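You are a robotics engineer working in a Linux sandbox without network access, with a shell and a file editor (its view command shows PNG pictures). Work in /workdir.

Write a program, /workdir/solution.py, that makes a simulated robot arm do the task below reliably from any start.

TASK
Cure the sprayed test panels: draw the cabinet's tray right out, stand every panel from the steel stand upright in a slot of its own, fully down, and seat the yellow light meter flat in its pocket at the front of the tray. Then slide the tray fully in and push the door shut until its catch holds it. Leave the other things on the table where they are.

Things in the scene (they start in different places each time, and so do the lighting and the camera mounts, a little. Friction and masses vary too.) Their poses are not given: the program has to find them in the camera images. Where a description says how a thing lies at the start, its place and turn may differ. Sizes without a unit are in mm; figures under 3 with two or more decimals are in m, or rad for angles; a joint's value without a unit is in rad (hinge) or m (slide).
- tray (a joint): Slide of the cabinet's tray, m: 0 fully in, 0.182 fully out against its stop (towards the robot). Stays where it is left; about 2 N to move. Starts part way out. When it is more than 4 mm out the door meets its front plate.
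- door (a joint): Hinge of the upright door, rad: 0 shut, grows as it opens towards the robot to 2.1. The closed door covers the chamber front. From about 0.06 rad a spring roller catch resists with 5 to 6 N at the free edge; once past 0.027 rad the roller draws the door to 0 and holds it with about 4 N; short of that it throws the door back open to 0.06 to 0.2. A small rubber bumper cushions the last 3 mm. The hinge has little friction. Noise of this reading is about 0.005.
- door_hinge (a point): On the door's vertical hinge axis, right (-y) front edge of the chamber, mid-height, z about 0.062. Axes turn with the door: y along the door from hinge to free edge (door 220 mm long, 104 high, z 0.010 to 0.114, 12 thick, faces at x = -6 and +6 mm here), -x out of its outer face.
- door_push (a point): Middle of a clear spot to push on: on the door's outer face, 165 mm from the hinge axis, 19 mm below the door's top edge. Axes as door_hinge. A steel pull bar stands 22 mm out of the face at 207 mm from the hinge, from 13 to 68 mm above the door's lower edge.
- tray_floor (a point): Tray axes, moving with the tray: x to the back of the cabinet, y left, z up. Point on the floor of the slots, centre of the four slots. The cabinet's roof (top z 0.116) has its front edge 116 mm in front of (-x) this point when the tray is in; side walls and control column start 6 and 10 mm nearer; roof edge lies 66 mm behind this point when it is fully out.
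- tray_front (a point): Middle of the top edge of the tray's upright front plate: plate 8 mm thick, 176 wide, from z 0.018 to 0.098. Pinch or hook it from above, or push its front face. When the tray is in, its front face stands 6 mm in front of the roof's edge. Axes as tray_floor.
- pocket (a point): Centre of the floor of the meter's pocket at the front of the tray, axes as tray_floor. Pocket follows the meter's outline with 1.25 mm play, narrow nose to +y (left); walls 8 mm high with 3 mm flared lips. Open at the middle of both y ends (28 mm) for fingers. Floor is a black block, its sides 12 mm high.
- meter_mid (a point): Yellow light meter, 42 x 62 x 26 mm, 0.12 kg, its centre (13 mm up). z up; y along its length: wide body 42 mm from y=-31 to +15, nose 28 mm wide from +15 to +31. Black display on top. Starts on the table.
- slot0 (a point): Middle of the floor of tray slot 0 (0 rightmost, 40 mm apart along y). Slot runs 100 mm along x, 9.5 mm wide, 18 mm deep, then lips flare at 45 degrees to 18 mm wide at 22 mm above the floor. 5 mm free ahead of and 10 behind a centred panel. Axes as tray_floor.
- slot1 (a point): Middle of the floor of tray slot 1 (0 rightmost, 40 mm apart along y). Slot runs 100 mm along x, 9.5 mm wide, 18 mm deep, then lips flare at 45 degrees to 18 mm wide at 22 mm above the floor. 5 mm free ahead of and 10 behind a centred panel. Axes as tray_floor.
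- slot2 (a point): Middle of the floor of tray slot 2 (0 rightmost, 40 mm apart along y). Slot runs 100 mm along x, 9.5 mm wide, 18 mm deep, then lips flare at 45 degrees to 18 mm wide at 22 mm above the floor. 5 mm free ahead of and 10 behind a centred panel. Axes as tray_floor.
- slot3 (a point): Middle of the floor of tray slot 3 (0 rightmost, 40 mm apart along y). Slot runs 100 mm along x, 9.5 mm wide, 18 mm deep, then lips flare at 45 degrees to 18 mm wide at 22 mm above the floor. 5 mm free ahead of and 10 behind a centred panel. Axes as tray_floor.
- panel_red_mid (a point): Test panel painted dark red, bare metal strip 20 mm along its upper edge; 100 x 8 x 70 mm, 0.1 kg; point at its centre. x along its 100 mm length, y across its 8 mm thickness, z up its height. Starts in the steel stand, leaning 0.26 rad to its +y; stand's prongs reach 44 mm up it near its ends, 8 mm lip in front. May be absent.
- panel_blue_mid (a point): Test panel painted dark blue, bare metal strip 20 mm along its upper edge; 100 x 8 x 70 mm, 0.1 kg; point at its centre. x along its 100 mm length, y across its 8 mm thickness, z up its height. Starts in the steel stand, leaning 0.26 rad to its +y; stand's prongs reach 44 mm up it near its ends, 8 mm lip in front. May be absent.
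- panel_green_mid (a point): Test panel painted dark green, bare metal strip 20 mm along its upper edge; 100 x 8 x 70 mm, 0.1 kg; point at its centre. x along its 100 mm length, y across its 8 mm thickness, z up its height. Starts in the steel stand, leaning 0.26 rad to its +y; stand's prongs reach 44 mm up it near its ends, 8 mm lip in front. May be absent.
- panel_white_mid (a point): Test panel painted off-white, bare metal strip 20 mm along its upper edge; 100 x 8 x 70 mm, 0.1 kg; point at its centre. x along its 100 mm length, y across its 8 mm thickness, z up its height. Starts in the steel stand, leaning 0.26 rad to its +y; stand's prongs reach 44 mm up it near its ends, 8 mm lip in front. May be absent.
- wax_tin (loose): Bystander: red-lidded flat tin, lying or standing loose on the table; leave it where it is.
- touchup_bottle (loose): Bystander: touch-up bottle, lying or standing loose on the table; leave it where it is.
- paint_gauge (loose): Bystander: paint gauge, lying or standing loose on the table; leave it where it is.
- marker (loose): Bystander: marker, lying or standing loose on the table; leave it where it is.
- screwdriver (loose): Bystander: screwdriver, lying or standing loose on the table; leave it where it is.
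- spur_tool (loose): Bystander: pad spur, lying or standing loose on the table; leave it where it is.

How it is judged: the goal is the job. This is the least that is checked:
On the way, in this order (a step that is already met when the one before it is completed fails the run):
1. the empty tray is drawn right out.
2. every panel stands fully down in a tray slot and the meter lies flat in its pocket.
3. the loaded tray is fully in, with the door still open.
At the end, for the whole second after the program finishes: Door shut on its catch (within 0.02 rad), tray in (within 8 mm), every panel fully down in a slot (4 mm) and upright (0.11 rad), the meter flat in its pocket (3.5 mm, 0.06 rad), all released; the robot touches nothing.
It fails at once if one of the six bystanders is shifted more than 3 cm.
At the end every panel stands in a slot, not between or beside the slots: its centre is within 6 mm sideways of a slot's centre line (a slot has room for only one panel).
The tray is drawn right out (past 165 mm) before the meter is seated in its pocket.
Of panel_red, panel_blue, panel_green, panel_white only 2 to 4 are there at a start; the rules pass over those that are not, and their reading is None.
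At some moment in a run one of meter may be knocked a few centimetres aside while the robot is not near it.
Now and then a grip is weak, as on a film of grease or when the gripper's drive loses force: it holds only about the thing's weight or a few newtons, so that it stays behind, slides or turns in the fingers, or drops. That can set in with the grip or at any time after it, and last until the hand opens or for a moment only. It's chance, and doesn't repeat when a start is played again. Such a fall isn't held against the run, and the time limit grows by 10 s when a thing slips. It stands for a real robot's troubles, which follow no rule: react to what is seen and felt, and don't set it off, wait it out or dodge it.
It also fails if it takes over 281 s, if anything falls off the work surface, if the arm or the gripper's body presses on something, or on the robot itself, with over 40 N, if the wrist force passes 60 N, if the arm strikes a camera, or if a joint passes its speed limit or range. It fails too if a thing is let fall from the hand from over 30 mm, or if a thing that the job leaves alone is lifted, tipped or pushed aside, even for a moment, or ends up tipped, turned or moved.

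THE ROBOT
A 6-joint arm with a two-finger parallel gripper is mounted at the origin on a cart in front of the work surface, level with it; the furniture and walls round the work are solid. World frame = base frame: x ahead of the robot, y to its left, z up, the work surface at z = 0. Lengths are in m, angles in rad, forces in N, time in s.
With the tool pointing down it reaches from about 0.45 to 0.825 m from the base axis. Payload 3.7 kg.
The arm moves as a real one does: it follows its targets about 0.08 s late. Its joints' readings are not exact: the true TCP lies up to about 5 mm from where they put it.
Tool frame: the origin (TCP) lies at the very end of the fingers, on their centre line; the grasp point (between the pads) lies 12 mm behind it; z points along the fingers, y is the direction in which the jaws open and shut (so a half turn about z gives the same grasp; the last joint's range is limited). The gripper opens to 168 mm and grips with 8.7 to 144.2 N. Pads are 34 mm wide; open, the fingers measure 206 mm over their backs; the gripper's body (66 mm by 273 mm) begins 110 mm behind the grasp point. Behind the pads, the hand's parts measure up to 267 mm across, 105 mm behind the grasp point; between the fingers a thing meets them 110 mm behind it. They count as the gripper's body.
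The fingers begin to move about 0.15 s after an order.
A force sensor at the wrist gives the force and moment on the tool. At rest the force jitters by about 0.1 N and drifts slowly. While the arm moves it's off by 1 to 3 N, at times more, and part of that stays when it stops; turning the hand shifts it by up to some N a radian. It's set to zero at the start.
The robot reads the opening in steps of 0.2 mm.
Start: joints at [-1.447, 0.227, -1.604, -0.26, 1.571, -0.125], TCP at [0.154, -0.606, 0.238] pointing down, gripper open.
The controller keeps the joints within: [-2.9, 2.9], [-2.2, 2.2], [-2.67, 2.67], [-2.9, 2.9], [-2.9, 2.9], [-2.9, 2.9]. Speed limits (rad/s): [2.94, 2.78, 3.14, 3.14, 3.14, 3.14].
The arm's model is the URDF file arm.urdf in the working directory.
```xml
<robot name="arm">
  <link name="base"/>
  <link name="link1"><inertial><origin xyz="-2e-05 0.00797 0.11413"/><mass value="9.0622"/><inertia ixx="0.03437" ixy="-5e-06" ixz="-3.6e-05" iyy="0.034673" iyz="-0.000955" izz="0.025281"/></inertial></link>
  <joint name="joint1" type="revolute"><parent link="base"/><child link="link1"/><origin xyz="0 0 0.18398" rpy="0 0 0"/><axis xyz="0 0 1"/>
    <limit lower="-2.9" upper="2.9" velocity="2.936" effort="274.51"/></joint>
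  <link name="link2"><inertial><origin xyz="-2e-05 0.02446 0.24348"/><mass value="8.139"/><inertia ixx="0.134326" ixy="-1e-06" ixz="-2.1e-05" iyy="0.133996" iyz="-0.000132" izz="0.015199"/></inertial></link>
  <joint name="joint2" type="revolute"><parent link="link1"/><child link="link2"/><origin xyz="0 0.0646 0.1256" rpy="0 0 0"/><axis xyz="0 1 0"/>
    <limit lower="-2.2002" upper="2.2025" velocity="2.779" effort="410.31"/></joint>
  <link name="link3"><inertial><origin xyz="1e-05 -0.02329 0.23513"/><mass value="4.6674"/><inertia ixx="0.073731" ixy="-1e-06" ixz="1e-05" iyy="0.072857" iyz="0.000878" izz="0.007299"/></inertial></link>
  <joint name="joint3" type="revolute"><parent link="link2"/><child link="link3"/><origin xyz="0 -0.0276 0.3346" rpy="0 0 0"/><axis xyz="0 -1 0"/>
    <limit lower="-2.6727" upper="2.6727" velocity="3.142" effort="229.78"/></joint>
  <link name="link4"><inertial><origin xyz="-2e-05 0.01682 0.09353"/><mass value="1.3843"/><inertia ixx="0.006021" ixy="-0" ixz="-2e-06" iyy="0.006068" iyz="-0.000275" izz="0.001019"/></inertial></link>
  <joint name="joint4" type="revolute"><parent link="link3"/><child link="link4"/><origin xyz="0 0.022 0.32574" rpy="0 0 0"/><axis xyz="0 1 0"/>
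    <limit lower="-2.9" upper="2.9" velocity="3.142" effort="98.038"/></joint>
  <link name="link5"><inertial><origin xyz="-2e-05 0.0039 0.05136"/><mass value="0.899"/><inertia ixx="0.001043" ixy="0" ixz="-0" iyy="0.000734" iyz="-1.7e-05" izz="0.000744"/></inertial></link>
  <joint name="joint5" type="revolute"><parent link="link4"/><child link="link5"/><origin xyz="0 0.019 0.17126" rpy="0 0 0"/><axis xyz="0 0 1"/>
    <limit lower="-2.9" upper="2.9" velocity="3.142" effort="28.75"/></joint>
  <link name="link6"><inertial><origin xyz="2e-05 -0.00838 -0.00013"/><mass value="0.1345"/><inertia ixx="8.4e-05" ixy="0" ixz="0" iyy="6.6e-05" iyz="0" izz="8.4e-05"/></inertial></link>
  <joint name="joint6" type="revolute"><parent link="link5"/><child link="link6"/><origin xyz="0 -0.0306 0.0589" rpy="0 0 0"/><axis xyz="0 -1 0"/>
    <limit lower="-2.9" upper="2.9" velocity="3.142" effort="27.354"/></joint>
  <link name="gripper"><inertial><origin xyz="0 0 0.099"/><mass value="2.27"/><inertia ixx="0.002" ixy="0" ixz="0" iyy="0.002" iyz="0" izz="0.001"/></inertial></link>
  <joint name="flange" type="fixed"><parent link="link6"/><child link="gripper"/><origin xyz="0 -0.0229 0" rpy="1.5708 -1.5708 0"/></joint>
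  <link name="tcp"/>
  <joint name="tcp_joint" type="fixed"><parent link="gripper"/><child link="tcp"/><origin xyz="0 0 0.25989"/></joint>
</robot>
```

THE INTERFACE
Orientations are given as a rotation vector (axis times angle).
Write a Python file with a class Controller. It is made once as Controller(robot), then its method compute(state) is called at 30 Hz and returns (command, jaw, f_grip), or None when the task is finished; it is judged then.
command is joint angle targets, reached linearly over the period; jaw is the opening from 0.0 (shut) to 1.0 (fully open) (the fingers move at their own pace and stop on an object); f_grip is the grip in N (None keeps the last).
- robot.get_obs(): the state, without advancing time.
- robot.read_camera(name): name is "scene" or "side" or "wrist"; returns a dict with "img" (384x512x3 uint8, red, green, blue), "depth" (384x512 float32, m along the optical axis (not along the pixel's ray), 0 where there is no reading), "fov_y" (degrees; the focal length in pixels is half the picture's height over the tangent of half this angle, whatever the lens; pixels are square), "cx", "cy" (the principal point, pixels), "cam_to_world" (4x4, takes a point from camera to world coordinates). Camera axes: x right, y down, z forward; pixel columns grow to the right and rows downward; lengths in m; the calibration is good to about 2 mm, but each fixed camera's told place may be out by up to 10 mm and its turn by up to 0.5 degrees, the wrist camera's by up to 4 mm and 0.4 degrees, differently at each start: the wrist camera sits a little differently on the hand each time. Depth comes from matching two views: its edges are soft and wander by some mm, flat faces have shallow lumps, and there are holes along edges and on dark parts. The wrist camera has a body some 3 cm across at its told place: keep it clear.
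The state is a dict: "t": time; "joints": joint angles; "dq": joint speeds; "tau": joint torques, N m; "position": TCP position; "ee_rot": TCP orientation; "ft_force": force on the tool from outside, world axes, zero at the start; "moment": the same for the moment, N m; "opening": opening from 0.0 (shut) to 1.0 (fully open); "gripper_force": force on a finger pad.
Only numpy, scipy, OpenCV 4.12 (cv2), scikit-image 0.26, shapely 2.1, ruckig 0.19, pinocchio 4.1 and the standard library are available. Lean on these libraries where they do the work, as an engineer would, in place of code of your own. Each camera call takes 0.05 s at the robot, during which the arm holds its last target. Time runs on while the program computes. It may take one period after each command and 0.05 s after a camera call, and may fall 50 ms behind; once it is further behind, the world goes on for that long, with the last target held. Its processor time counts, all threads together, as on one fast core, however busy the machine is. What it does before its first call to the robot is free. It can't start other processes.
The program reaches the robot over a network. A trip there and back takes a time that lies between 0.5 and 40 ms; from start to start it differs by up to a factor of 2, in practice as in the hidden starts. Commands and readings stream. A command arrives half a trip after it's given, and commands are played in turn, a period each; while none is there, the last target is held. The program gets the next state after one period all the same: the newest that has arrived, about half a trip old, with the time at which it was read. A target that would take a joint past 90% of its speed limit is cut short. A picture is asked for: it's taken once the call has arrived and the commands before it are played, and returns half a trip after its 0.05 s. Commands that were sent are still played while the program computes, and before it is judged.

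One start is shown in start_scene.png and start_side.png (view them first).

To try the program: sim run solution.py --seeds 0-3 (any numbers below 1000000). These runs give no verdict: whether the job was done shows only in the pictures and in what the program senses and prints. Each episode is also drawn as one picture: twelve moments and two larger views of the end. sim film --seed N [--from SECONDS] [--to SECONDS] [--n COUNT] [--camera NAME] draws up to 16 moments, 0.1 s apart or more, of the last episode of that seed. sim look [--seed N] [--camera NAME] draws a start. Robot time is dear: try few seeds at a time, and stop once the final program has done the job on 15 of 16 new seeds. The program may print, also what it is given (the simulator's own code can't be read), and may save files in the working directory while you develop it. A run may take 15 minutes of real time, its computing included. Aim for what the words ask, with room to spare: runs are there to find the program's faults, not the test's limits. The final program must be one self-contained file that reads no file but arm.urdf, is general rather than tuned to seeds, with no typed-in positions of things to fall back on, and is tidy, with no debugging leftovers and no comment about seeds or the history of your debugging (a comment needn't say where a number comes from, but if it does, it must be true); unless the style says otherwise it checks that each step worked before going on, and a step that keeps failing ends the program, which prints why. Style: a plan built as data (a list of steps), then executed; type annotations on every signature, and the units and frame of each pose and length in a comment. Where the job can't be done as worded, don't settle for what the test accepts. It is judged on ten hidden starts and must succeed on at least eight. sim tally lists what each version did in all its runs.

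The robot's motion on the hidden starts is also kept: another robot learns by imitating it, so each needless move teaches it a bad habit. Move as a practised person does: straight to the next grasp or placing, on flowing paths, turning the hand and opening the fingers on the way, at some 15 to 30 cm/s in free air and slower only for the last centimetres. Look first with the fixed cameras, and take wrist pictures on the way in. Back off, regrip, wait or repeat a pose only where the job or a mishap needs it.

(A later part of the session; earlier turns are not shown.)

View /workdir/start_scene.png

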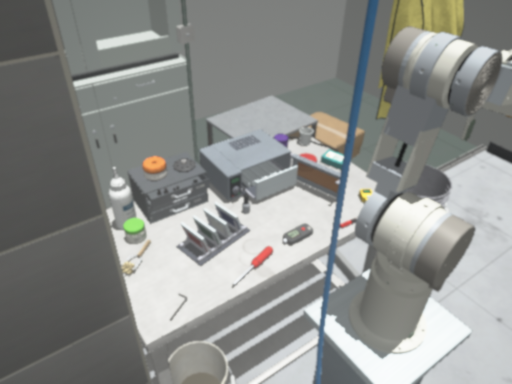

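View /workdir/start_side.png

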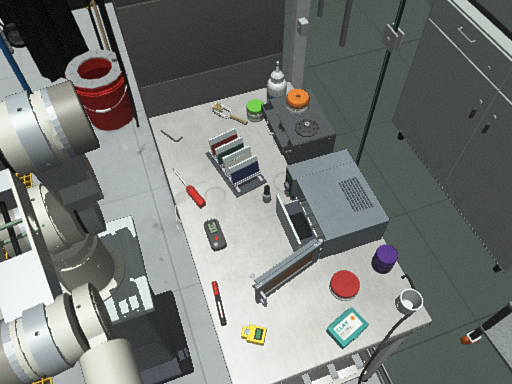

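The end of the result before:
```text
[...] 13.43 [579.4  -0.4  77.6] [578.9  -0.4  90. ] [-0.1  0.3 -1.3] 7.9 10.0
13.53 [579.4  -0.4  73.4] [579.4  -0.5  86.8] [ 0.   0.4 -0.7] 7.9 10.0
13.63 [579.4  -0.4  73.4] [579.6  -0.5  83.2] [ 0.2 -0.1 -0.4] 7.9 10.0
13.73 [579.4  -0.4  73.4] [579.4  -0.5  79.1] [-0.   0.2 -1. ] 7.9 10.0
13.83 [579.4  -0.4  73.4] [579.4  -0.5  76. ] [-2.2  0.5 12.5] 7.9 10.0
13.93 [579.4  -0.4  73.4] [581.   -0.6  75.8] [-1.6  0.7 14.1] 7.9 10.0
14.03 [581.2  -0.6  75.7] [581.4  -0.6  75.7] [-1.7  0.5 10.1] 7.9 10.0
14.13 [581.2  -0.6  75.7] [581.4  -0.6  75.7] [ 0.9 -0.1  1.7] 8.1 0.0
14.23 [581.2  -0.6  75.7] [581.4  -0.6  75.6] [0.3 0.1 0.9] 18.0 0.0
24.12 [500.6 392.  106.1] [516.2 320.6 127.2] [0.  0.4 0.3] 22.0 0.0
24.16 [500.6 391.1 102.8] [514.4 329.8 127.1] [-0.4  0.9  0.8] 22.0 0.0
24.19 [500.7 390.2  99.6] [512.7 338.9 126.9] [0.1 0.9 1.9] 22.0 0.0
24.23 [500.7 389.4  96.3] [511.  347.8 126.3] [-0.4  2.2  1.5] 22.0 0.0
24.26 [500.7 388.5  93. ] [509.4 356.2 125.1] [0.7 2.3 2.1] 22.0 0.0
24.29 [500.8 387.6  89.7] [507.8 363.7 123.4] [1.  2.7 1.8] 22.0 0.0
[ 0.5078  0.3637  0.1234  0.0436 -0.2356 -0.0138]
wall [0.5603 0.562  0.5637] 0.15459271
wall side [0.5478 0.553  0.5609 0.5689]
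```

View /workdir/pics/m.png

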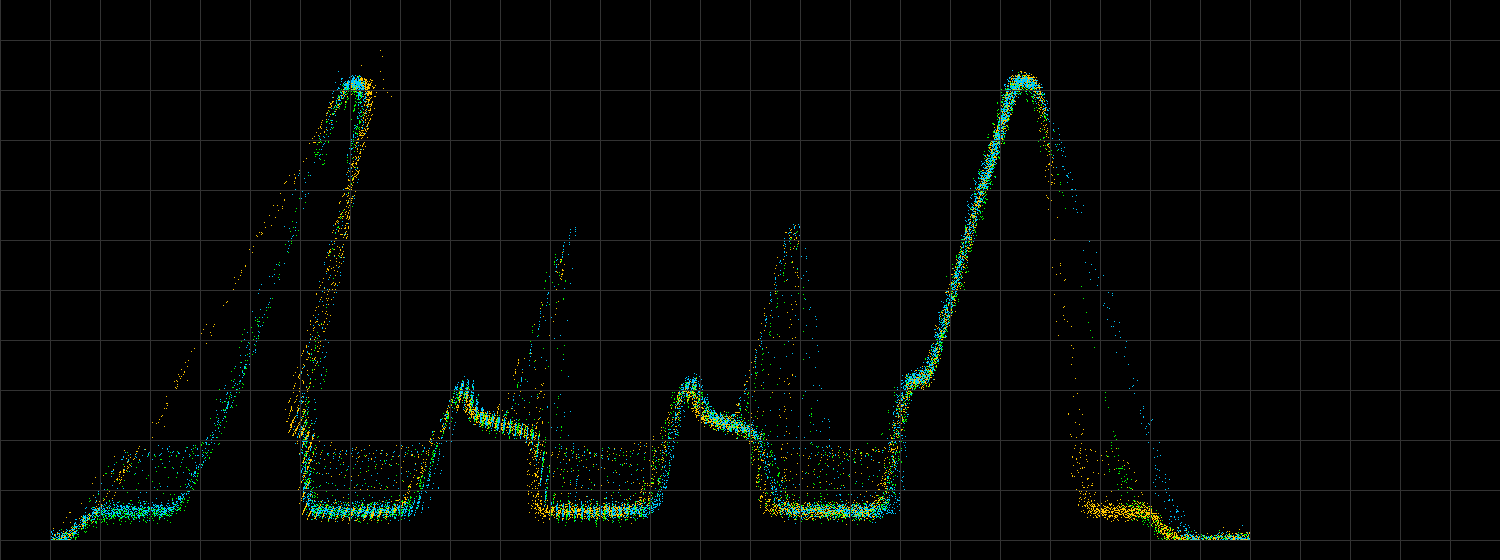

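```bash
cd /workdir; python - <<'E'
s=open('solution.py').read()
def rep(a,b):
    global s
    assert s.count(a)==1,(s.count(a),a); s=s.replace(a,b)
def between(a,b,new):
    global s
    i=s.index(a); j=s.index(b,i) if b else len(s); s=s[:i]+new+s[j:]
rep("POCKET_X = -0.083","POCKET_X = -0.0817")
rep("WRIST_RANGE = 2.86","WRIST_RANGE = 2.87")
rep("REACH = 0.83","BODY_BOX = ((-0.033, -0.1365, 0.117), (0.033, 0.1365, 0.260))  # lowest and highest corner\nCAMERA_BOX = ((0.075, -0.010, 0.200), (0.115, 0.032, 0.240))\nREACH = 0.83")
rep('''DOOR = Outline((-DOOR_HALF_THICKNESS, 0.008, 0.016, 0.214), band=0.006)
''','')
between("    def evidence(","    def refine(","")
rep('''    def hsv(self) -> Array:
''','''    def crossings(self, frame: Frame, band: float, low: Sequence[float],
                  high: Sequence[float]) -> tuple[Array, Array]:
        """Where rays end within `band` m of the frame's z = 0 plane (+1) or pass through (-1).

        The places are (x, y) m in `frame`, between the corners `low` and `high`.
        """
        x, y, z = self.cloud(frame).T
        eye = local(frame, self.eye).astype(np.float32)
        reach = np.where(z > -band, 1, eye[2] / (eye[2] - np.minimum(z, 0)))
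        x, y = eye[0] + (x - eye[0]) * reach, eye[1] + (y - eye[1]) * reach
        keep = (z < band) & (x > low[0]) & (x < high[0]) & (y > low[1]) & (y < high[1])
        return np.c_[x[keep], y[keep]], np.where(z[keep] > -band, 1.0, -1.0)

    def hsv(self) -> Array:
''')
rep("self.evidence(view, guess, self.band)","view.crossings(guess, self.band, self.low, self.high)")
rep("ROOF.evidence(view, at(z=ROOF_Z), 0.010, 1.0)","view.crossings(at(z=ROOF_Z), 0.010, (0, -1), (1, 1))")
rep('''"the slots", (0, 1))''','''"the slots", free=(0,))''')
rep('''    """Tray frame from the ribs between its slots in a wrist view."""''','''    """Tray frame, slid from `guess` to match the ribs between its slots in a wrist view."""''')
between("def door_angle(","def locate_meter(",'''def door_angle(view: View, cabinet: Frame) -> float:
    """How far the door is open (rad), from the upper edge of its outer face in a wrist view."""
    top = at_height(door_frame(cabinet, 0.0), view.floor + DOOR_Z)
    xy, label = view.crossings(top, 0.006, (-0.2, -0.2), (0.05, 0.2))
    radius = np.linalg.norm(xy, axis=1)
    along = (radius > 0.07) & (radius < 0.19)
    angles = (np.arctan2(-xy[along, 0], xy[along, 1])
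              - np.arcsin(DOOR_HALF_THICKNESS / radius[along]))
    edges, span = np.arange(-0.15, 2.25, 0.004), 15
    votes = np.histogram(angles, edges, weights=label[along])[0]
    votes /= np.histogram(angles, edges)[0] + 1
    steps = np.correlate(votes, np.repeat([1.0, -1.0], span)) / (2 * span)
    if steps.max() < 0.5:
        raise Mishap("cannot see the door")
    return float(edges[steps.argmax() + span])


''')
between("def locate_meter(","def held_pose(",'''def locate_meter(view: View) -> Frame:
    """Meter frame from a wrist view; it may be propped up on something."""
    guess = find_meter(view)
    x, y, z = view.cloud(guess).T
    face = (abs(x) < 0.011) & (abs(y) < 0.024) & (abs(z) < 0.02)
    offset, slope_x, slope_y = robust_fit(np.c_[x, y][face], z[face], 0.0015)
    guess = guess @ at(z=offset - METER_RELIEF)
    if np.hypot(slope_x, slope_y) > 0.07:
        guess = guess @ turned([np.arctan(slope_y), -np.arctan(slope_x), 0])
    return METER.refine(view, guess, 0.005, "the meter")


def panel_support(points: Array, eye: Array, panel: Frame) -> tuple[int, int]:
    """How many `points` (m) seen from `eye` lie on a panel's upper part, and how many behind."""
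    points, eye = local(panel, points), local(panel, eye)
    x, y, z = points.T
    on_face = (abs(x) < 0.04) & (abs(abs(y) - 0.004) < 0.0015) & (abs(z + 0.02) < 0.015)
    beyond = points[y * np.sign(eye[1]) < -0.007]
    x, _, z = (eye + (beyond - eye) * (eye[1] / (eye[1] - beyond[:, 1:2]))).T
    return int(on_face.sum()), int(((abs(x) < 0.04) & (abs(z + 0.02) < 0.015)).sum())


def find_edges(view: View, centre: Array, lowest: float, highest: float) -> list[Frame]:
    """Upper edges of standing panels near `centre` (x, y m), as frames without the lean.

    The edges are sought between `lowest` and `highest` m above the table.
    """
    height = np.where(view.usable, view.points[..., 2] - view.floor, 0).astype(np.float32)
    height = cv2.medianBlur(height, 3)
    crest = height > cv2.dilate(height, np.ones((9, 9))) - 0.005
    narrow = cv2.morphologyEx(height, cv2.MORPH_TOPHAT, np.ones((19, 19))) > 0.006
    near = np.linalg.norm(view.points[..., :2] - centre.astype(np.float32), axis=-1) < 0.21
    ridge = view.usable & crest & narrow & near & (height > lowest) & (height < highest)
    ridges, count = ndimage.label(ndimage.binary_closing(ridge), np.ones((3, 3)))
    edges = []
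    for index in np.flatnonzero(np.bincount(ridges[ridge], minlength=count + 1)[1:] > 120) + 1:
        points = view.points[(ridges == index) & ridge].astype(float)
        middle = points.mean(axis=0)
        _, spread, axes = np.linalg.svd(points - middle, full_matrices=False)
        length, width, _ = spread * np.sqrt(12 / len(points))
        if not 0.04 < length < 0.115 or width > 0.016:
            continue
        along = axes[0] * np.sign(axes[0] @ middle)
        guess = (at(*middle, np.arctan2(along[1], along[0]))
                 @ turned([0, -np.arcsin(along[2]), 0]))
        hidden = np.sign(local(guess, view.eye)[0]) * min(length - PANEL_LENGTH, 0) / 2
        guess = guess @ at(hidden, 0.0, np.percentile(local(guess, points)[:, 2], 65))
        with suppress(Mishap):
            edges.append(PANEL.refine(view, guess, 0.004, "a panel"))
    return edges


def leaning(view: View, edges: Sequence[Frame], leans: Sequence[float]) -> list[Frame]:
    """Panel frames under those `edges` that fit the best of `leans` (rad, shared by them all)."""
    nearby = [view.scattered[np.linalg.norm(view.cloud(edge)[:, :2], axis=1) < 0.12]
              for edge in edges]
    support = np.array([[panel_support(points, view.eye, edge @ turned([lean, 0, 0]))
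                         for edge, points in zip(edges, nearby)] for lean in leans], float)
    best = np.argmax((support.reshape(len(leans), -1, 2) @ [1, -1]).sum(axis=1))
    return [edge @ turned([leans[best], 0, 0])
            for edge, (on_face, behind) in zip(edges, support[best]) if behind < 30 + 0.2 * on_face]


def hand_fits(hand: Frame, obstacles: Array, margin: float) -> bool:
    """Whether the gripper's body and the camera stay `margin` m from `obstacles` (points, m)."""
    points = local(hand, obstacles)
    inside = sum(np.all((points > np.subtract(low, margin)) & (points < np.add(high, margin)),
                        axis=1).sum() for low, high in (BODY_BOX, CAMERA_BOX))
    return inside < 8


''')
rep("from dataclasses","from contextlib import suppress\nfrom dataclasses")
rep("METER_GRIP_DEPTH =","METER_RELIEF = 0.0007  # how much its display and dome raise the top it shows\nMETER_GRIP_DEPTH =")
rep("STAND_TOP_Z =","STAND_LEAN = 0.26  # rad\nSTAND_TOP_Z =")
rep('''    top = view.floor + METER_HEIGHT
''','''    top = max(np.percentile(view.points[body][:, 2], 70), view.floor + METER_HEIGHT)
''')
rep("(abs(height - 0.04) < 0.04)","(abs(height - 0.075) < 0.075)")
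rep('''    edge = (abs(x) < 0.042) & (abs(y) < 0.003) & (abs(z) < 0.025)
    if edge.sum() < 30:
        return False
''','''    edge = (abs(x) < 0.042) & (abs(y) < 0.007) & (abs(z) < 0.025)
    if edge.sum() < 100:
        return False
    edge &= abs(y - np.median(y[edge & (z > np.percentile(z[edge], 70))])) < 0.003
''')
between("@dataclass(frozen=True)\nclass Step",None,'''@dataclass(frozen=True)
class Step:
    """One entry of the plan.  Its action raises a Mishap unless it has seen itself succeed."""
    name: str
    action: Callable[[], Motion]
    needed: Callable[[], bool] = lambda: True
    recover: Callable[[], Motion] = lambda: iter(())  # comes before every further try
    tries: int = 3


class Controller:
    """Works through the plan, one control period per call of `compute`."""

    PLAY = 0.014  # m by which the pads open wider than what they take or leave
    CLEAR_Z = 0.135  # m above the table: clears the door, the roof and the loaded tray
    DOWN = np.array([0.0, 0.0, -1.0])

    def __init__(self, robot: Any) -> None:
        self.robot = robot
        self.arm = Arm()
        # What has been seen so far; all in the base frame.
        self.wrist: WristCamera
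        self.cabinet: Frame
        self.tray: Frame
        self.meter: Frame | None = None
        self.stand: Array  # (x, y) m
        self.tall: Array  # points (m) on walls and other things the hand cannot pass over
        self.door: float  # rad
        self.waiting: list[Frame] = []  # panels still to load, the next one first
        self.filled: list[int] = []  # slots
        self.plan = [
            Step("survey the table", self.survey),
            Step("draw the tray out", self.draw_tray),
            Step("look into the stand", self.inspect_stand),
            *(Step(f"load panel {number}", self.load_panel, needed=lambda: bool(self.waiting),
                   recover=self.recover_panel, tries=5) for number in (1, 2, 3, 4)),
            Step("seat the meter", self.load_meter, recover=self.recover_meter, tries=5),
            Step("slide the tray in", self.push_tray, tries=2),
            Step("shut the door", self.shut_door),
        ]
        self.job = self.execute()

    def compute(self, state: dict[str, Any]) -> tuple[Array, float, float] | None:
        self.arm.sense(state)
        try:
            next(self.job)
        except StopIteration:
            return None
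        return self.arm.command()

    def execute(self) -> Motion:
        for step in self.plan:
            if not step.needed():
                continue
            for attempt in range(step.tries):
                try:
                    if attempt:
                        yield from step.recover()
                    if step.needed():
                        yield from step.action()
                    break
                except Mishap as mishap:
                    self.report(f"{step.name}: {mishap}")
                    yield from self.arm.brake()
            else:
                self.report(f"giving up: could not {step.name} in {step.tries} tries")
                return
            self.report(f"{step.name}: done")

    def report(self, text: str) -> None:
        print(f"{self.arm.state['t']:5.1f} s  {text}")

    def look(self) -> View:
        """Wrist view; the hand should be at rest."""
        return self.wrist.view(self.robot.read_camera("wrist"), self.arm.opening)

    def look_from(self, hand: Frame, height: float) -> Generator[None, None, View]:
        """Cross to a pose, at least `height` m up, and take a wrist view there."""
        yield from self.arm.cross(hand, height)
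        yield from self.arm.settle()
        return self.look()

    def overview(self) -> View:
        return fixed_view(self.robot.read_camera("side"))

    def track_tray(self, view: View) -> None:
        """Update the cabinet and the tray, which a touch may have slid, from above the slots."""
        slide = relative(self.cabinet, self.tray)[0, 3]
        self.cabinet = locate_cabinet(view, self.cabinet, 0.003)
        self.tray = locate_slots(view, self.cabinet @ at(slide))

    # Tray, out ------------------------------------------------------------------------------

    def survey(self) -> Motion:
        """Find the cabinet and the stand from afar, and calibrate the wrist camera."""
        self.wrist = WristCamera(self.robot.read_camera("wrist"), self.arm.hand, self.arm.opening)
        view = self.overview()
        self.cabinet = find_cabinet(view)
        self.tray = find_tray(view, self.cabinet)
        self.stand = find_stand(view, self.cabinet)
        points = view.scattered
        self.tall = points[(points[:, 2] > ROOF_Z + 0.01)
                           & (np.linalg.norm(points[:, :2] - self.stand, axis=1) < 0.35)]
        yield from self.arm.tick()

    def draw_tray(self) -> Motion:
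        """Pinch the front plate from above and pull until the tray meets its stop."""
        arm = self.arm
        grasp = at(PLATE_X, 0.0, PLATE_Z - 0.018, -np.pi / 2)  # the hand, in the tray frame
        arm.jaw = PLATE_THICKNESS + self.PLAY
        view = yield from self.look_from(at_height(self.tray @ grasp, self.CLEAR_Z), self.CLEAR_Z)
        self.cabinet = locate_cabinet(view, self.cabinet, 0.008)
        self.tray = locate_plate(view, self.cabinet)
        yield from arm.lower((self.tray @ grasp @ at(z=0.04), BRISK), (self.tray @ grasp, GENTLE))
        yield from arm.pinch(PLATE_THICKNESS, "the tray's front")
        yield from arm.move((self.cabinet @ at(0.003) @ grasp, BRISK))
        yield from arm.creep(self.cabinet @ at(-0.005) @ grasp, -self.cabinet[:3, 0])
        print("    stop", relative(self.cabinet @ grasp, arm.hand)[:3, 3].round(4))
        yield from arm.release(PLATE_THICKNESS + self.PLAY)
        self.tray = locate_plate(self.look(), self.cabinet)
        if relative(self.cabinet, self.tray)[0, 3] > 0.005:
            raise Mishap("the tray is not right out")

    # Panels ---------------------------------------------------------------------------------

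    def inspect_stand(self) -> Motion:
        """Find every panel, from just short of the stand on the way to the first."""
        short = self.stand + 0.03 * unit(self.cabinet[:2, 3] - self.stand)
        hand = at(*short, self.CLEAR_Z, yaw_of(self.cabinet)) @ at(-0.06)
        view = yield from self.look_from(hand, self.CLEAR_Z)
        edges = [at(*edge[:3, 3], yaw_of(edge))
                 for edge in find_edges(view, self.stand, STAND_TOP_Z - 0.01, STAND_TOP_Z + 0.006)
                 if abs(relative(self.cabinet, edge)[1, 3]) > 0.12]
        panels = leaning(view, edges, (-STAND_LEAN, STAND_LEAN))
        if len(panels) < 2:
            raise Mishap("fewer than two panels show in the stand")
        self.waiting = sorted(panels, key=lambda p: np.linalg.norm(p[:3, 3] - self.tray[:3, 3]))
        print("    panels", len(edges), [(*p[:3,3].round(4).tolist(), round(yaw_of(p),3), round(float(p[2,1]),2)) for p in self.waiting])

    def load_panel(self) -> Motion:
        if not self.arm.load:
            yield from self.take_panel(self.waiting[0])
        yield from self.slot_panel(max(set(range(len(SLOT_Y))) - set(self.filled)))

    def take_panel(self, panel: Frame) -> Motion:
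        """Grip a standing panel by its bare strip and lift it off its seat.

        Where a wall leaves the hand no room to lean with it, the pads tip it up on its foot.
        """
        arm = self.arm
        for tip in np.linspace(0.0, -np.arcsin(panel[2, 1]), 9):
            grasp = (panel @ at(z=-PANEL_HEIGHT) @ turned([tip, 0, 0])
                     @ at(z=PANEL_HEIGHT - PANEL_GRIP_DEPTH))
            above = grasp @ at(z=PANEL_GRIP_DEPTH + 0.015)
            if hand_fits(above, self.tall, 0.018):
                break
        else:
            raise Mishap("there is no room for the hand above the panel")
        print("    tip", round(tip, 3))
        arm.jaw = PANEL_THICKNESS + self.PLAY + 2 * PANEL_HEIGHT * abs(tip)
        yield from arm.cross(above, self.CLEAR_Z - 0.01)
        yield from arm.lower((grasp, GENTLE))
        yield from arm.pinch(PANEL_THICKNESS, "the panel")
        arm.load = "the panel"
        yield from arm.move((grasp @ at(z=0.015), GENTLE))
        arm.grip = FIRM_GRIP

    def slot_panel(self, slot: int) -> Motion:
        """Carry the held panel to `slot`, lower it to the floor and let go."""
        arm = self.arm
        seat = at(0.0, SLOT_Y[slot], SLOT_FLOOR_Z + PANEL_HEIGHT)  # the panel, in the tray frame
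        view = yield from self.look_from(self.tray @ seat @ at(z=0.05 - PANEL_GRIP_DEPTH),
                                         self.CLEAR_Z + 0.04)
        self.track_tray(view)
        held = held_pose(view, PANEL, at(z=PANEL_GRIP_DEPTH), 0.003, "the panel in the hand")
        print("    held", to_vector(at(0.5) @ held).round(4), relative(self.cabinet, self.tray)[0,3].round(4), self.cabinet[:3,3].round(4), round(yaw_of(self.cabinet),4))
        yield from self.set_down(self.tray @ seat @ np.linalg.inv(held), LIP_Z - SLOT_FLOOR_Z)
        yield from arm.release(PANEL_THICKNESS + self.PLAY)
        if not panel_seated(self.look(), self.tray, slot):
            raise Mishap("the panel is not fully down in its slot")
        self.waiting.pop(0)
        self.filled.append(slot)

    def set_down(self, hand: Frame, depth: float) -> Motion:
        """Lower the load to the pose `hand`, slowly for the last `depth` m.

        The grip is light, so that the load slides between the pads before it is pressed hard.
        """
        arm = self.arm
        arm.grip = LIGHT_GRIP
        rise = arm.target[2, 3] - hand[2, 3]
        yield from arm.move((at(z=max(rise - 0.01, depth + 0.005)) @ hand, GENTLE),
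                            (at(z=depth + 0.004) @ hand, BRISK if rise > 0.06 else GENTLE))
        hit = yield from arm.guarded(arm.move((at(z=0.0005) @ hand, SLOW)), self.DOWN, 10.0)
        print("    down", hit, arm.state["ft_force"].round(1), relative(hand, arm.hand)[:3, 3].round(4))
        if arm.hand[2, 3] - hand[2, 3] > 0.6 * depth + 0.004:
            raise Mishap(f"{arm.load} met something on the way down")

    def recover_panel(self) -> Motion:
        """Find the panel that is no longer where it should be."""
        if self.arm.load:
            return
        self.arm.jaw = 0.03
        here = self.arm.hand
        view = yield from self.look_from(at(*here[:2, 3], 0.19, yaw_of(self.cabinet)) @ at(-0.04), 0.19)
        self.overview()
        for edge in find_edges(view, here[:2, 3], 0.045, 0.135):
            for panel in leaning(view, [edge], np.arange(-0.78, 0.79, 0.065)):
                known = self.waiting[1:] + [self.tray @ at(0, SLOT_Y[slot], 0.092) for slot in self.filled]
                if all(np.linalg.norm(panel[:3, 3] - k[:3, 3]) > 0.012 for k in known):
                    print("    found", to_vector(panel).round(3))
                    self.waiting[0] = panel
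                    return
        raise Mishap("cannot find the panel")

    # Meter ----------------------------------------------------------------------------------

    def load_meter(self) -> Motion:
        if not self.arm.load:
            yield from self.take_meter()
        yield from self.pocket_meter()

    def take_meter(self) -> Motion:
        """Grip the meter by its ends, with its nose on the side that suits the pocket."""
        meter = find_meter(self.overview()) if self.meter is None else self.meter
        print("    meter far", meter[:3,3].round(4), round(yaw_of(meter),3), wrist_turn(meter))
        if abs(wrist_turn(meter)) > WRIST_RANGE - 0.03:
            meter = yield from self.turn_meter(meter)
        yield from self.grip_meter(meter, at(z=-METER_GRIP_DEPTH), METER_LENGTH)

    def turn_meter(self, meter: Frame) -> Generator[None, None, Frame]:
        """Turn the meter on the spot out of the headings that the last joint cannot reach."""
        side = np.sign(wrist_turn(meter))
        across = at(0.0, -0.008, -METER_GRIP_DEPTH, -side * np.pi / 2)  # the hand, meter frame
        meter = yield from self.grip_meter(meter, across, METER_WIDTH)
        result = at(*meter[:3, 3], neutral_yaw(meter) + side * (WRIST_RANGE - 0.25))
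        yield from self.arm.move((at(z=0.005) @ meter @ across, GENTLE),
                                 (at(z=0.005) @ result @ across, GENTLE))
        yield from self.set_down(result @ across, 0.0)
        yield from self.arm.release(METER_WIDTH + self.PLAY)
        return result

    def grip_meter(self, meter: Frame, grasp: Frame, size: float) -> Generator[None, None, Frame]:
        """Look closely at the meter and grip it `size` m across; `grasp` is in the meter frame."""
        arm = self.arm
        above = within_wrist_range(at(*meter[:3, 3], yaw_of(meter)) @ grasp @ at(z=0.06))
        far = np.linalg.norm((above - arm.target)[:2, 3]) > 0.03
        yield from arm.move((at(z=0.03) @ arm.target, FAST))
        arm.jaw = size + self.PLAY + 0.004
        view = yield from self.look_from(above, self.CLEAR_Z if far else above[2, 3])
        meter = locate_meter(view)
        print("    meter near", meter[:3,3].round(4), round(yaw_of(meter),3))
        hand = within_wrist_range(meter @ grasp)
        if abs(yaw_of(relative(above, hand))) > 0.3:
            yield from arm.cross(hand @ at(z=0.05), above[2, 3])
        yield from arm.lower((hand @ at(z=0.04), BRISK), (hand, GENTLE))
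        yield from arm.pinch(size, "the meter")
        arm.load, arm.grip = "the meter", FIRM_GRIP
        return meter

    def pocket_meter(self) -> Motion:
        """Carry the held meter to its pocket, lay it in, and check the whole load."""
        arm = self.arm
        seat = at(POCKET_X, 0.0, POCKET_FLOOR_Z + METER_HEIGHT)  # the meter, in the tray frame
        view = yield from self.look_from(self.tray @ seat @ at(z=0.07 - METER_GRIP_DEPTH),
                                         self.CLEAR_Z + 0.025)
        self.tray = locate_slots(view, self.tray)
        self.door = door_angle(view, self.cabinet)
        held = held_pose(view, METER, at(z=METER_GRIP_DEPTH), 0.015, "the meter in the hand")
        print("    held", to_vector(at(0.5) @ held).round(4), relative(self.cabinet, self.tray)[0,3].round(4), "door", self.door)
        yield from self.set_down(self.tray @ seat @ at(z=METER_RELIEF) @ np.linalg.inv(held),
                                 POCKET_LIP_Z - POCKET_FLOOR_Z)
        yield from arm.release(METER_LENGTH + self.PLAY)
        view = self.look()
        if not meter_seated(view, self.tray):
            raise Mishap("the meter is not flat in its pocket")
        [panel_seated(view, self.tray, slot) for slot in self.filled]

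    def recover_meter(self) -> Motion:
        """Find the meter again, under the hand or else from afar."""
        if self.arm.load:
            return
        self.meter = None
        self.arm.jaw = METER_LENGTH + self.PLAY
        view = yield from self.look_from(at_height(self.arm.target, 0.16), 0.16)
        with suppress(Mishap):
            self.meter = find_meter(view)

    # Tray, in, and door ---------------------------------------------------------------------

    def push_tray(self) -> Motion:
        """Push the front plate with the shut fingers until the tray meets its inner stop."""
        arm = self.arm
        push = at(PLATE_X - PLATE_THICKNESS / 2 - FINGER_HALF_WIDTH, 0.0, PLATE_Z - 0.016)  # tray
        home = self.cabinet @ at(TRAY_TRAVEL)
        yield from arm.move((at_height(arm.target, 0.125), FAST))
        arm.jaw = 0.0
        yield from arm.cross(self.tray @ at(-0.010) @ push, 0.125, BRISK)
        stuck = yield from arm.guarded(
            arm.move((self.tray @ at(0.002) @ push, SLOW), (home @ at(-0.003) @ push, BRISK)),
            home[:3, 0], 15.0, settle=False)
        if not stuck:
            yield from arm.creep(home @ at(0.005) @ push, home[:3, 0])
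        self.tray = self.cabinet @ at(relative(self.cabinet @ push, arm.hand)[0, 3])
        print("    stop", relative(home @ push, arm.hand)[:3, 3].round(4))
        yield from arm.move((arm.target @ at(-0.012), GENTLE))
        if relative(home, self.tray)[0, 3] < -0.003:
            raise Mishap("the tray stuck before it was in")

    def shut_door(self) -> Motion:
        """Swing the door shut with the back of the fingers, and press it into its catch."""
        arm = self.arm
        push = at(-DOOR_HALF_THICKNESS - FINGER_THICKNESS, DOOR_PUSH_Y, DOOR_PUSH_Z, -np.pi / 2)

        def pushing(angle: float) -> Frame:
            """Hand pose at which it touches the door when that is `angle` rad open."""
            return door_frame(self.cabinet, angle) @ push

        yield from arm.cross(pushing(self.door + 0.11), self.CLEAR_Z + 0.005)
        yield from arm.move(*((pushing(angle), BRISK * min(1.0, 0.2 + 2.5 * angle,
                                                           0.4 + 3.0 * abs(self.door - angle)))
                              for angle in np.linspace(self.door + 0.1, 0.08, 24)))
        start, peak = arm.state["ft_force"], 0.0
        for _ in chain(arm.move((pushing(-0.015), 0.012)), arm.settle()):
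            yield
            force = (start - arm.state["ft_force"]) @ self.cabinet[:3, 0]  # N
            gap = -relative(pushing(0.0), arm.hand)[1, 3]  # m
            peak = max(peak, force)
            if gap < 0.002 or force > 35.0 or (gap < 0.004 and force < 0.2 * peak):
                break
        arm.halt()
        print("    door", peak, force, gap)
        yield from arm.move((pushing(0.0) @ at(0.0, -0.02), GENTLE))
        view = yield from self.look_from(pushing(0.0) @ at(0.0, -0.04, 0.045), 0.0)
        self.door = door_angle(view, locate_cabinet(view, self.cabinet, 0.003) if False else self.cabinet)
        print("    door", self.door)
        if self.door > 0.025:
            raise Mishap("the catch did not take the door")
''')
rep("locate_cabinet(view, self.cabinet, 0.003) if False else self.cabinet","self.cabinet")
between("    def guarded(","    def pinch(",'''    def cross(self, hand: Frame, height: float, speed: float = FAST) -> Motion:
        """Go to a pose, rising first and coming down last so as to cross `height` m up."""
        ends = (self.target, hand)
        direct = np.linalg.norm((ends[0] - ends[1])[:2, 3]) < 0.01 and abs(
            yaw_of(relative(*ends))) < 0.1
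        yield from self.move(*((at_height(end, height), speed) for end in ends
                               if end[2, 3] < height and not direct), (hand, speed))

    def guarded(self, motion: Motion, direction: Array, limit: float,
                settle: bool = True) -> Generator[None, None, bool]:
        """Make a motion, but halt if over `limit` N resists `direction`; tell whether it did."""
        start = self.state["ft_force"]
        for _ in chain(motion, self.settle() if settle else ()):
            yield
            if (start - self.state["ft_force"]) @ direction > limit:
                self.halt()
                return True
        return False

    def lower(self, *legs: tuple[Frame, float]) -> Motion:
        """Bring the open fingers down round a thing; see `move`."""
        if (yield from self.guarded(self.move(*legs), -legs[-1][0][:3, 2], 12.0)):
            raise Mishap("the fingers met something on the way down")

    def creep(self, hand: Frame, direction: Array) -> Motion:
        """Let the current move run out, then feel for a stop in `direction`, up to `hand`."""
        yield from self.guarded(chain(self.tick(6), self.move((hand, CREEP))), direction, 8.0)

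    def brake(self) -> Motion:
        """Come to rest as soon as is smooth."""
        self.goal = self.trail[-1]
        with suppress(Mishap):
            yield from self.settle()

''')
rep('''        if abs(self.opening - width) > 0.002 + 0.08 * width:
''','''        if abs(self.opening - width) > 0.002 + 0.08 * width:
            yield from self.release(max(self.opening, width) + 0.012)
''')
rep("blend: float = 0.04","blend: float = 0.03")
rep("FAST, BRISK, SLOW, CREEP = 0.28, 0.16, 0.04, 0.007","FAST, BRISK, GENTLE, SLOW, CREEP = 0.28, 0.16, 0.10, 0.035, 0.008")
rep('''def to_vector(''','''def wrist_turn(frame: Frame) -> float:
    """How far (rad) the last joint has to turn for the hand to take this frame's heading."""
    return wrap(yaw_of(frame) - neutral_yaw(frame))


def within_wrist_range(hand: Frame) -> Frame:
    """The pose, turned back if need be to a heading that the last joint can reach."""
    turn = wrist_turn(hand)
    return hand @ at(yaw=np.clip(turn, -WRIST_RANGE, WRIST_RANGE) - turn)


def unit(vector: Array) -> Array:
    return vector / np.linalg.norm(vector)


def to_vector(''')
rep('''    neutral = neutral_yaw(hand)
    yaw = neutral + wrap(yaw_of(turned(-tilt) @ hand) - neutral)
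''','''    neutral = neutral_yaw(hand)
    yaw = neutral + wrap(yaw_of(turned(-tilt) @ hand) - neutral)
''')
rep("cached_property, partial","cached_property")
open('solution.py','w').write(s)
E
cat > dev/t6.py <<'E'
from t1 import *
from u import *
import solution
for k in (27194,28964,29582,27147,27847):
    log,pics=load(k);W=[p for p in pics if p['name']=='wrist'];w=WristCamera(W[0],H(W[0]['st']),.168)
    V=[w.view(p,p['st']['opening']*.168) for p in W]
    v=fixed_view(pics[1]);c=find_cabinet(v);st=find_stand(v,c);c=locate_cabinet(V[1],c,.008);P=v.scattered
    tall=P[(P[:,2]>.126)&(np.linalg.norm(P[:,:2]-st,axis=1)<.35)]
    t=time.process_time();E=find_edges(V[3],st,.081,.097);Ps=leaning(V[3],[at(*e[:3,3],yaw_of(e)) for e in E],(-.26,.26));print(k,len(E),time.process_time()-t)
    for p in Ps:
        print('  ',s(p),p[2,1].round(2),[int(hand_fits(p@at(z=-.07)@turned([t,0,0])@at(z=.085),tall,.018)) for t in np.linspace(0,.26,9)])
    for e in find_edges(V[3],st,.045,.135): print('   gen',to_vector(e),[to_vector(p)[4:] for p in leaning(V[3],[e],np.arange(-.78,.79,.065))])
    o=[]
    for v in V[1:]:
        try:o.append(round(door_angle(v,c),3))
        except Mishap:o.append(None)
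    print('  door',o)
    for v in V[1:]:
        try:print('  meter',to_vector(locate_meter(v)))
        except Mishap:pass
    if k==27847: print([panel_seated(V[-1],c,i) for i in range(4)])
E
python dev/t6.py
```

```text
27194 2 0.34685857300000045
   [0.5076 0.2274 0.0914 0.3401] -0.26 [1, 1, 1, 1, 1, 1, 1, 1, 1]
   [0.4667 0.354  0.0914 0.3201] -0.26 [0, 0, 0, 1, 1, 1, 1, 1, 1]
   gen [ 0.5076  0.2274  0.0914  0.3401 -0.0002  0.0005] [array([-0.2453, -0.0862])]
   gen [ 0.4667  0.354   0.0914  0.3201 -0.0014  0.0042] [array([-0.1865, -0.0572])]
  door [1.89, 1.898, None, 1.874, None, 1.882, 1.886, 1.91, 1.882, 1.89, None, 0.066]
  meter [ 0.4657 -0.3494  0.0258 -3.0891  0.      0.    ]
  meter [ 0.4652 -0.3519  0.0261 -3.1591  0.      0.    ]
  meter [ 0.4927 -0.0582  0.133   0.0102  0.      0.    ]
  meter [ 0.4925 -0.0587  0.0603  0.0098  0.      0.    ]
28964 3 0.7805108650000001
   [0.5007 0.3881 0.0917 0.0426] -0.26 [0, 0, 0, 0, 0, 0, 1, 1, 1]
   [0.5065 0.2993 0.0918 0.0516] -0.26 [1, 1, 1, 1, 1, 1, 1, 1, 1]
   [0.502  0.3434 0.0916 0.0443] -0.26 [0, 0, 1, 1, 1, 1, 1, 1, 1]
   gen [ 0.5007  0.3881  0.0917  0.0426 -0.0001  0.0036] [array([-0.195 , -0.0048])]
   gen [ 0.5065  0.2993  0.0918  0.0516 -0.      0.0006] [array([-0.1948, -0.0095])]
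   gen [ 0.502   0.3434  0.0916  0.0443 -0.      0.001 ] [array([-0.1949, -0.0076])]
  door [1.882, 1.89, None, 1.874, None, 1.878, 1.886]
29582 3 0.7162845369999999
   [0.5259 0.2097 0.0914 0.3264] -0.26 [1, 1, 1, 1, 1, 1, 1, 1, 1]
   [0.4963 0.2933 0.0916 0.3425] -0.26 [1, 1, 1, 1, 1, 1, 1, 1, 1]
   [0.4831 0.3357 0.0914 0.3441] -0.26 [1, 1, 1, 1, 1, 1, 1, 1, 1]
   gen [ 0.5259  0.2097  0.0914  0.3264  0.0005 -0.0014] [array([-0.2458, -0.0847])]
   gen [ 0.4963  0.2933  0.0916  0.3425  0.0008 -0.0024] [array([-0.1828, -0.0679])]
   gen [ 0.4831  0.3357  0.0914  0.3441 -0.0001  0.0003] [array([-0.1837, -0.0655])]
  door [1.798, 1.806, None, 1.822, None, 1.794, None, 1.802, None, 1.83, 1.798, 1.806, 0.026]
  meter [ 0.4279 -0.3235  0.0255  0.2857 -0.3923  0.46  ]
  meter [ 0.4277 -0.3288  0.0262  0.3545  0.      0.    ]
  meter [ 0.4963 -0.0576  0.1342 -0.0521  0.      0.    ]
  meter [ 0.4965 -0.0573  0.0603 -0.0289  0.      0.    ]
27147 3 0.7355308980000004
   [0.4908 0.1947 0.0914 0.2162] -0.26 [1, 1, 1, 1, 1, 1, 1, 1, 1]
   [0.4786 0.237  0.0915 0.2022] -0.26 [1, 1, 1, 1, 1, 1, 1, 1, 1]
   [0.4599 0.3244 0.0917 0.2129] -0.26 [1, 1, 1, 1, 1, 1, 1, 1, 1]
   gen [ 0.4908  0.1947  0.0914  0.2162  0.0006 -0.0026] [array([-0.2534, -0.0583])]
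   gen [ 0.4786  0.237   0.0915  0.2022  0.0004 -0.0019] [array([-0.1906, -0.041 ])]
   gen [ 0.4599  0.3244  0.0917  0.2129  0.0007 -0.003 ] [array([-0.1899, -0.0442])]
  door [1.946, 1.954, None, 1.938, None, 1.946, 1.946, 1.966, 1.962, 1.986, 1.946, None, 0.03]
  meter [ 0.4958 -0.3679  0.0262  0.1915  0.      0.    ]
  meter [ 0.4954 -0.3668  0.0262  0.1549  0.      0.    ]
  meter [ 0.4971 -0.3662  0.0275  0.2033 -0.0742  0.3262]
  meter [ 0.4975 -0.3691  0.0263  0.1534  0.      0.    ]
  meter [ 0.5034 -0.0909  0.1339  0.017   0.      0.    ]
  meter [ 0.5048 -0.0915  0.0603  0.0167  0.      0.    ]
27847 4 0.6267763019999961
   [ 0.5495  0.3208  0.0915 -0.4204] -0.26 [1, 1, 1, 1, 1, 1, 1, 1, 1]
   [ 0.534   0.2786  0.0917 -0.4326] -0.26 [1, 1, 1, 1, 1, 1, 1, 1, 1]
   [ 0.5167  0.2377  0.0914 -0.4372] -0.26 [1, 1, 1, 1, 1, 1, 1, 1, 1]
   [ 0.4945  0.1994  0.0915 -0.4297] -0.26 [1, 1, 1, 1, 1, 1, 1, 1, 1]
   gen [ 0.5495  0.3208  0.0915 -0.4204 -0.0015 -0.0033] [array([-0.1795,  0.0763])]
   gen [ 0.534   0.2786  0.0917 -0.4326 -0.0007 -0.0014] [array([-0.1777,  0.0803])]
   gen [ 0.5167  0.2377  0.0914 -0.4372 -0.0015 -0.0032] [array([-0.1781,  0.0794])]
   gen [ 0.4945  0.1994  0.0915 -0.4297  0.0022  0.0049] [array([-0.2342,  0.1131])]
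  door [1.99, 1.994, None, 1.986, None, 1.982, 1.99, 1.994, 1.986, 2.002, None]
  meter [ 0.5036 -0.3344  0.0268  2.3649 -0.0854  0.0636]
  meter [ 0.5122 -0.3315  0.0261  0.8156  0.      0.    ]
  meter [ 0.5113 -0.3324  0.0329  2.4187 -0.5048  0.516 ]
  meter [ 0.5127 -0.3315  0.0261  0.8165  0.      0.    ]
  meter [ 0.5123 -0.3312  0.0261  0.8174  0.      0.    ]
  meter [ 0.5132 -0.3318  0.026   0.8459  0.      0.    ]
  meter [ 0.5125 -0.3305  0.0261  0.8003  0.      0.    ]
    seated 0 708 0.0 0.001
    seated 1 387 -0.0 -0.001
    seated 2 952 -0.0046 0.134
    seated 3 1440 -0.0059 0.003
[np.True_, np.True_, np.False_, np.False_]
```

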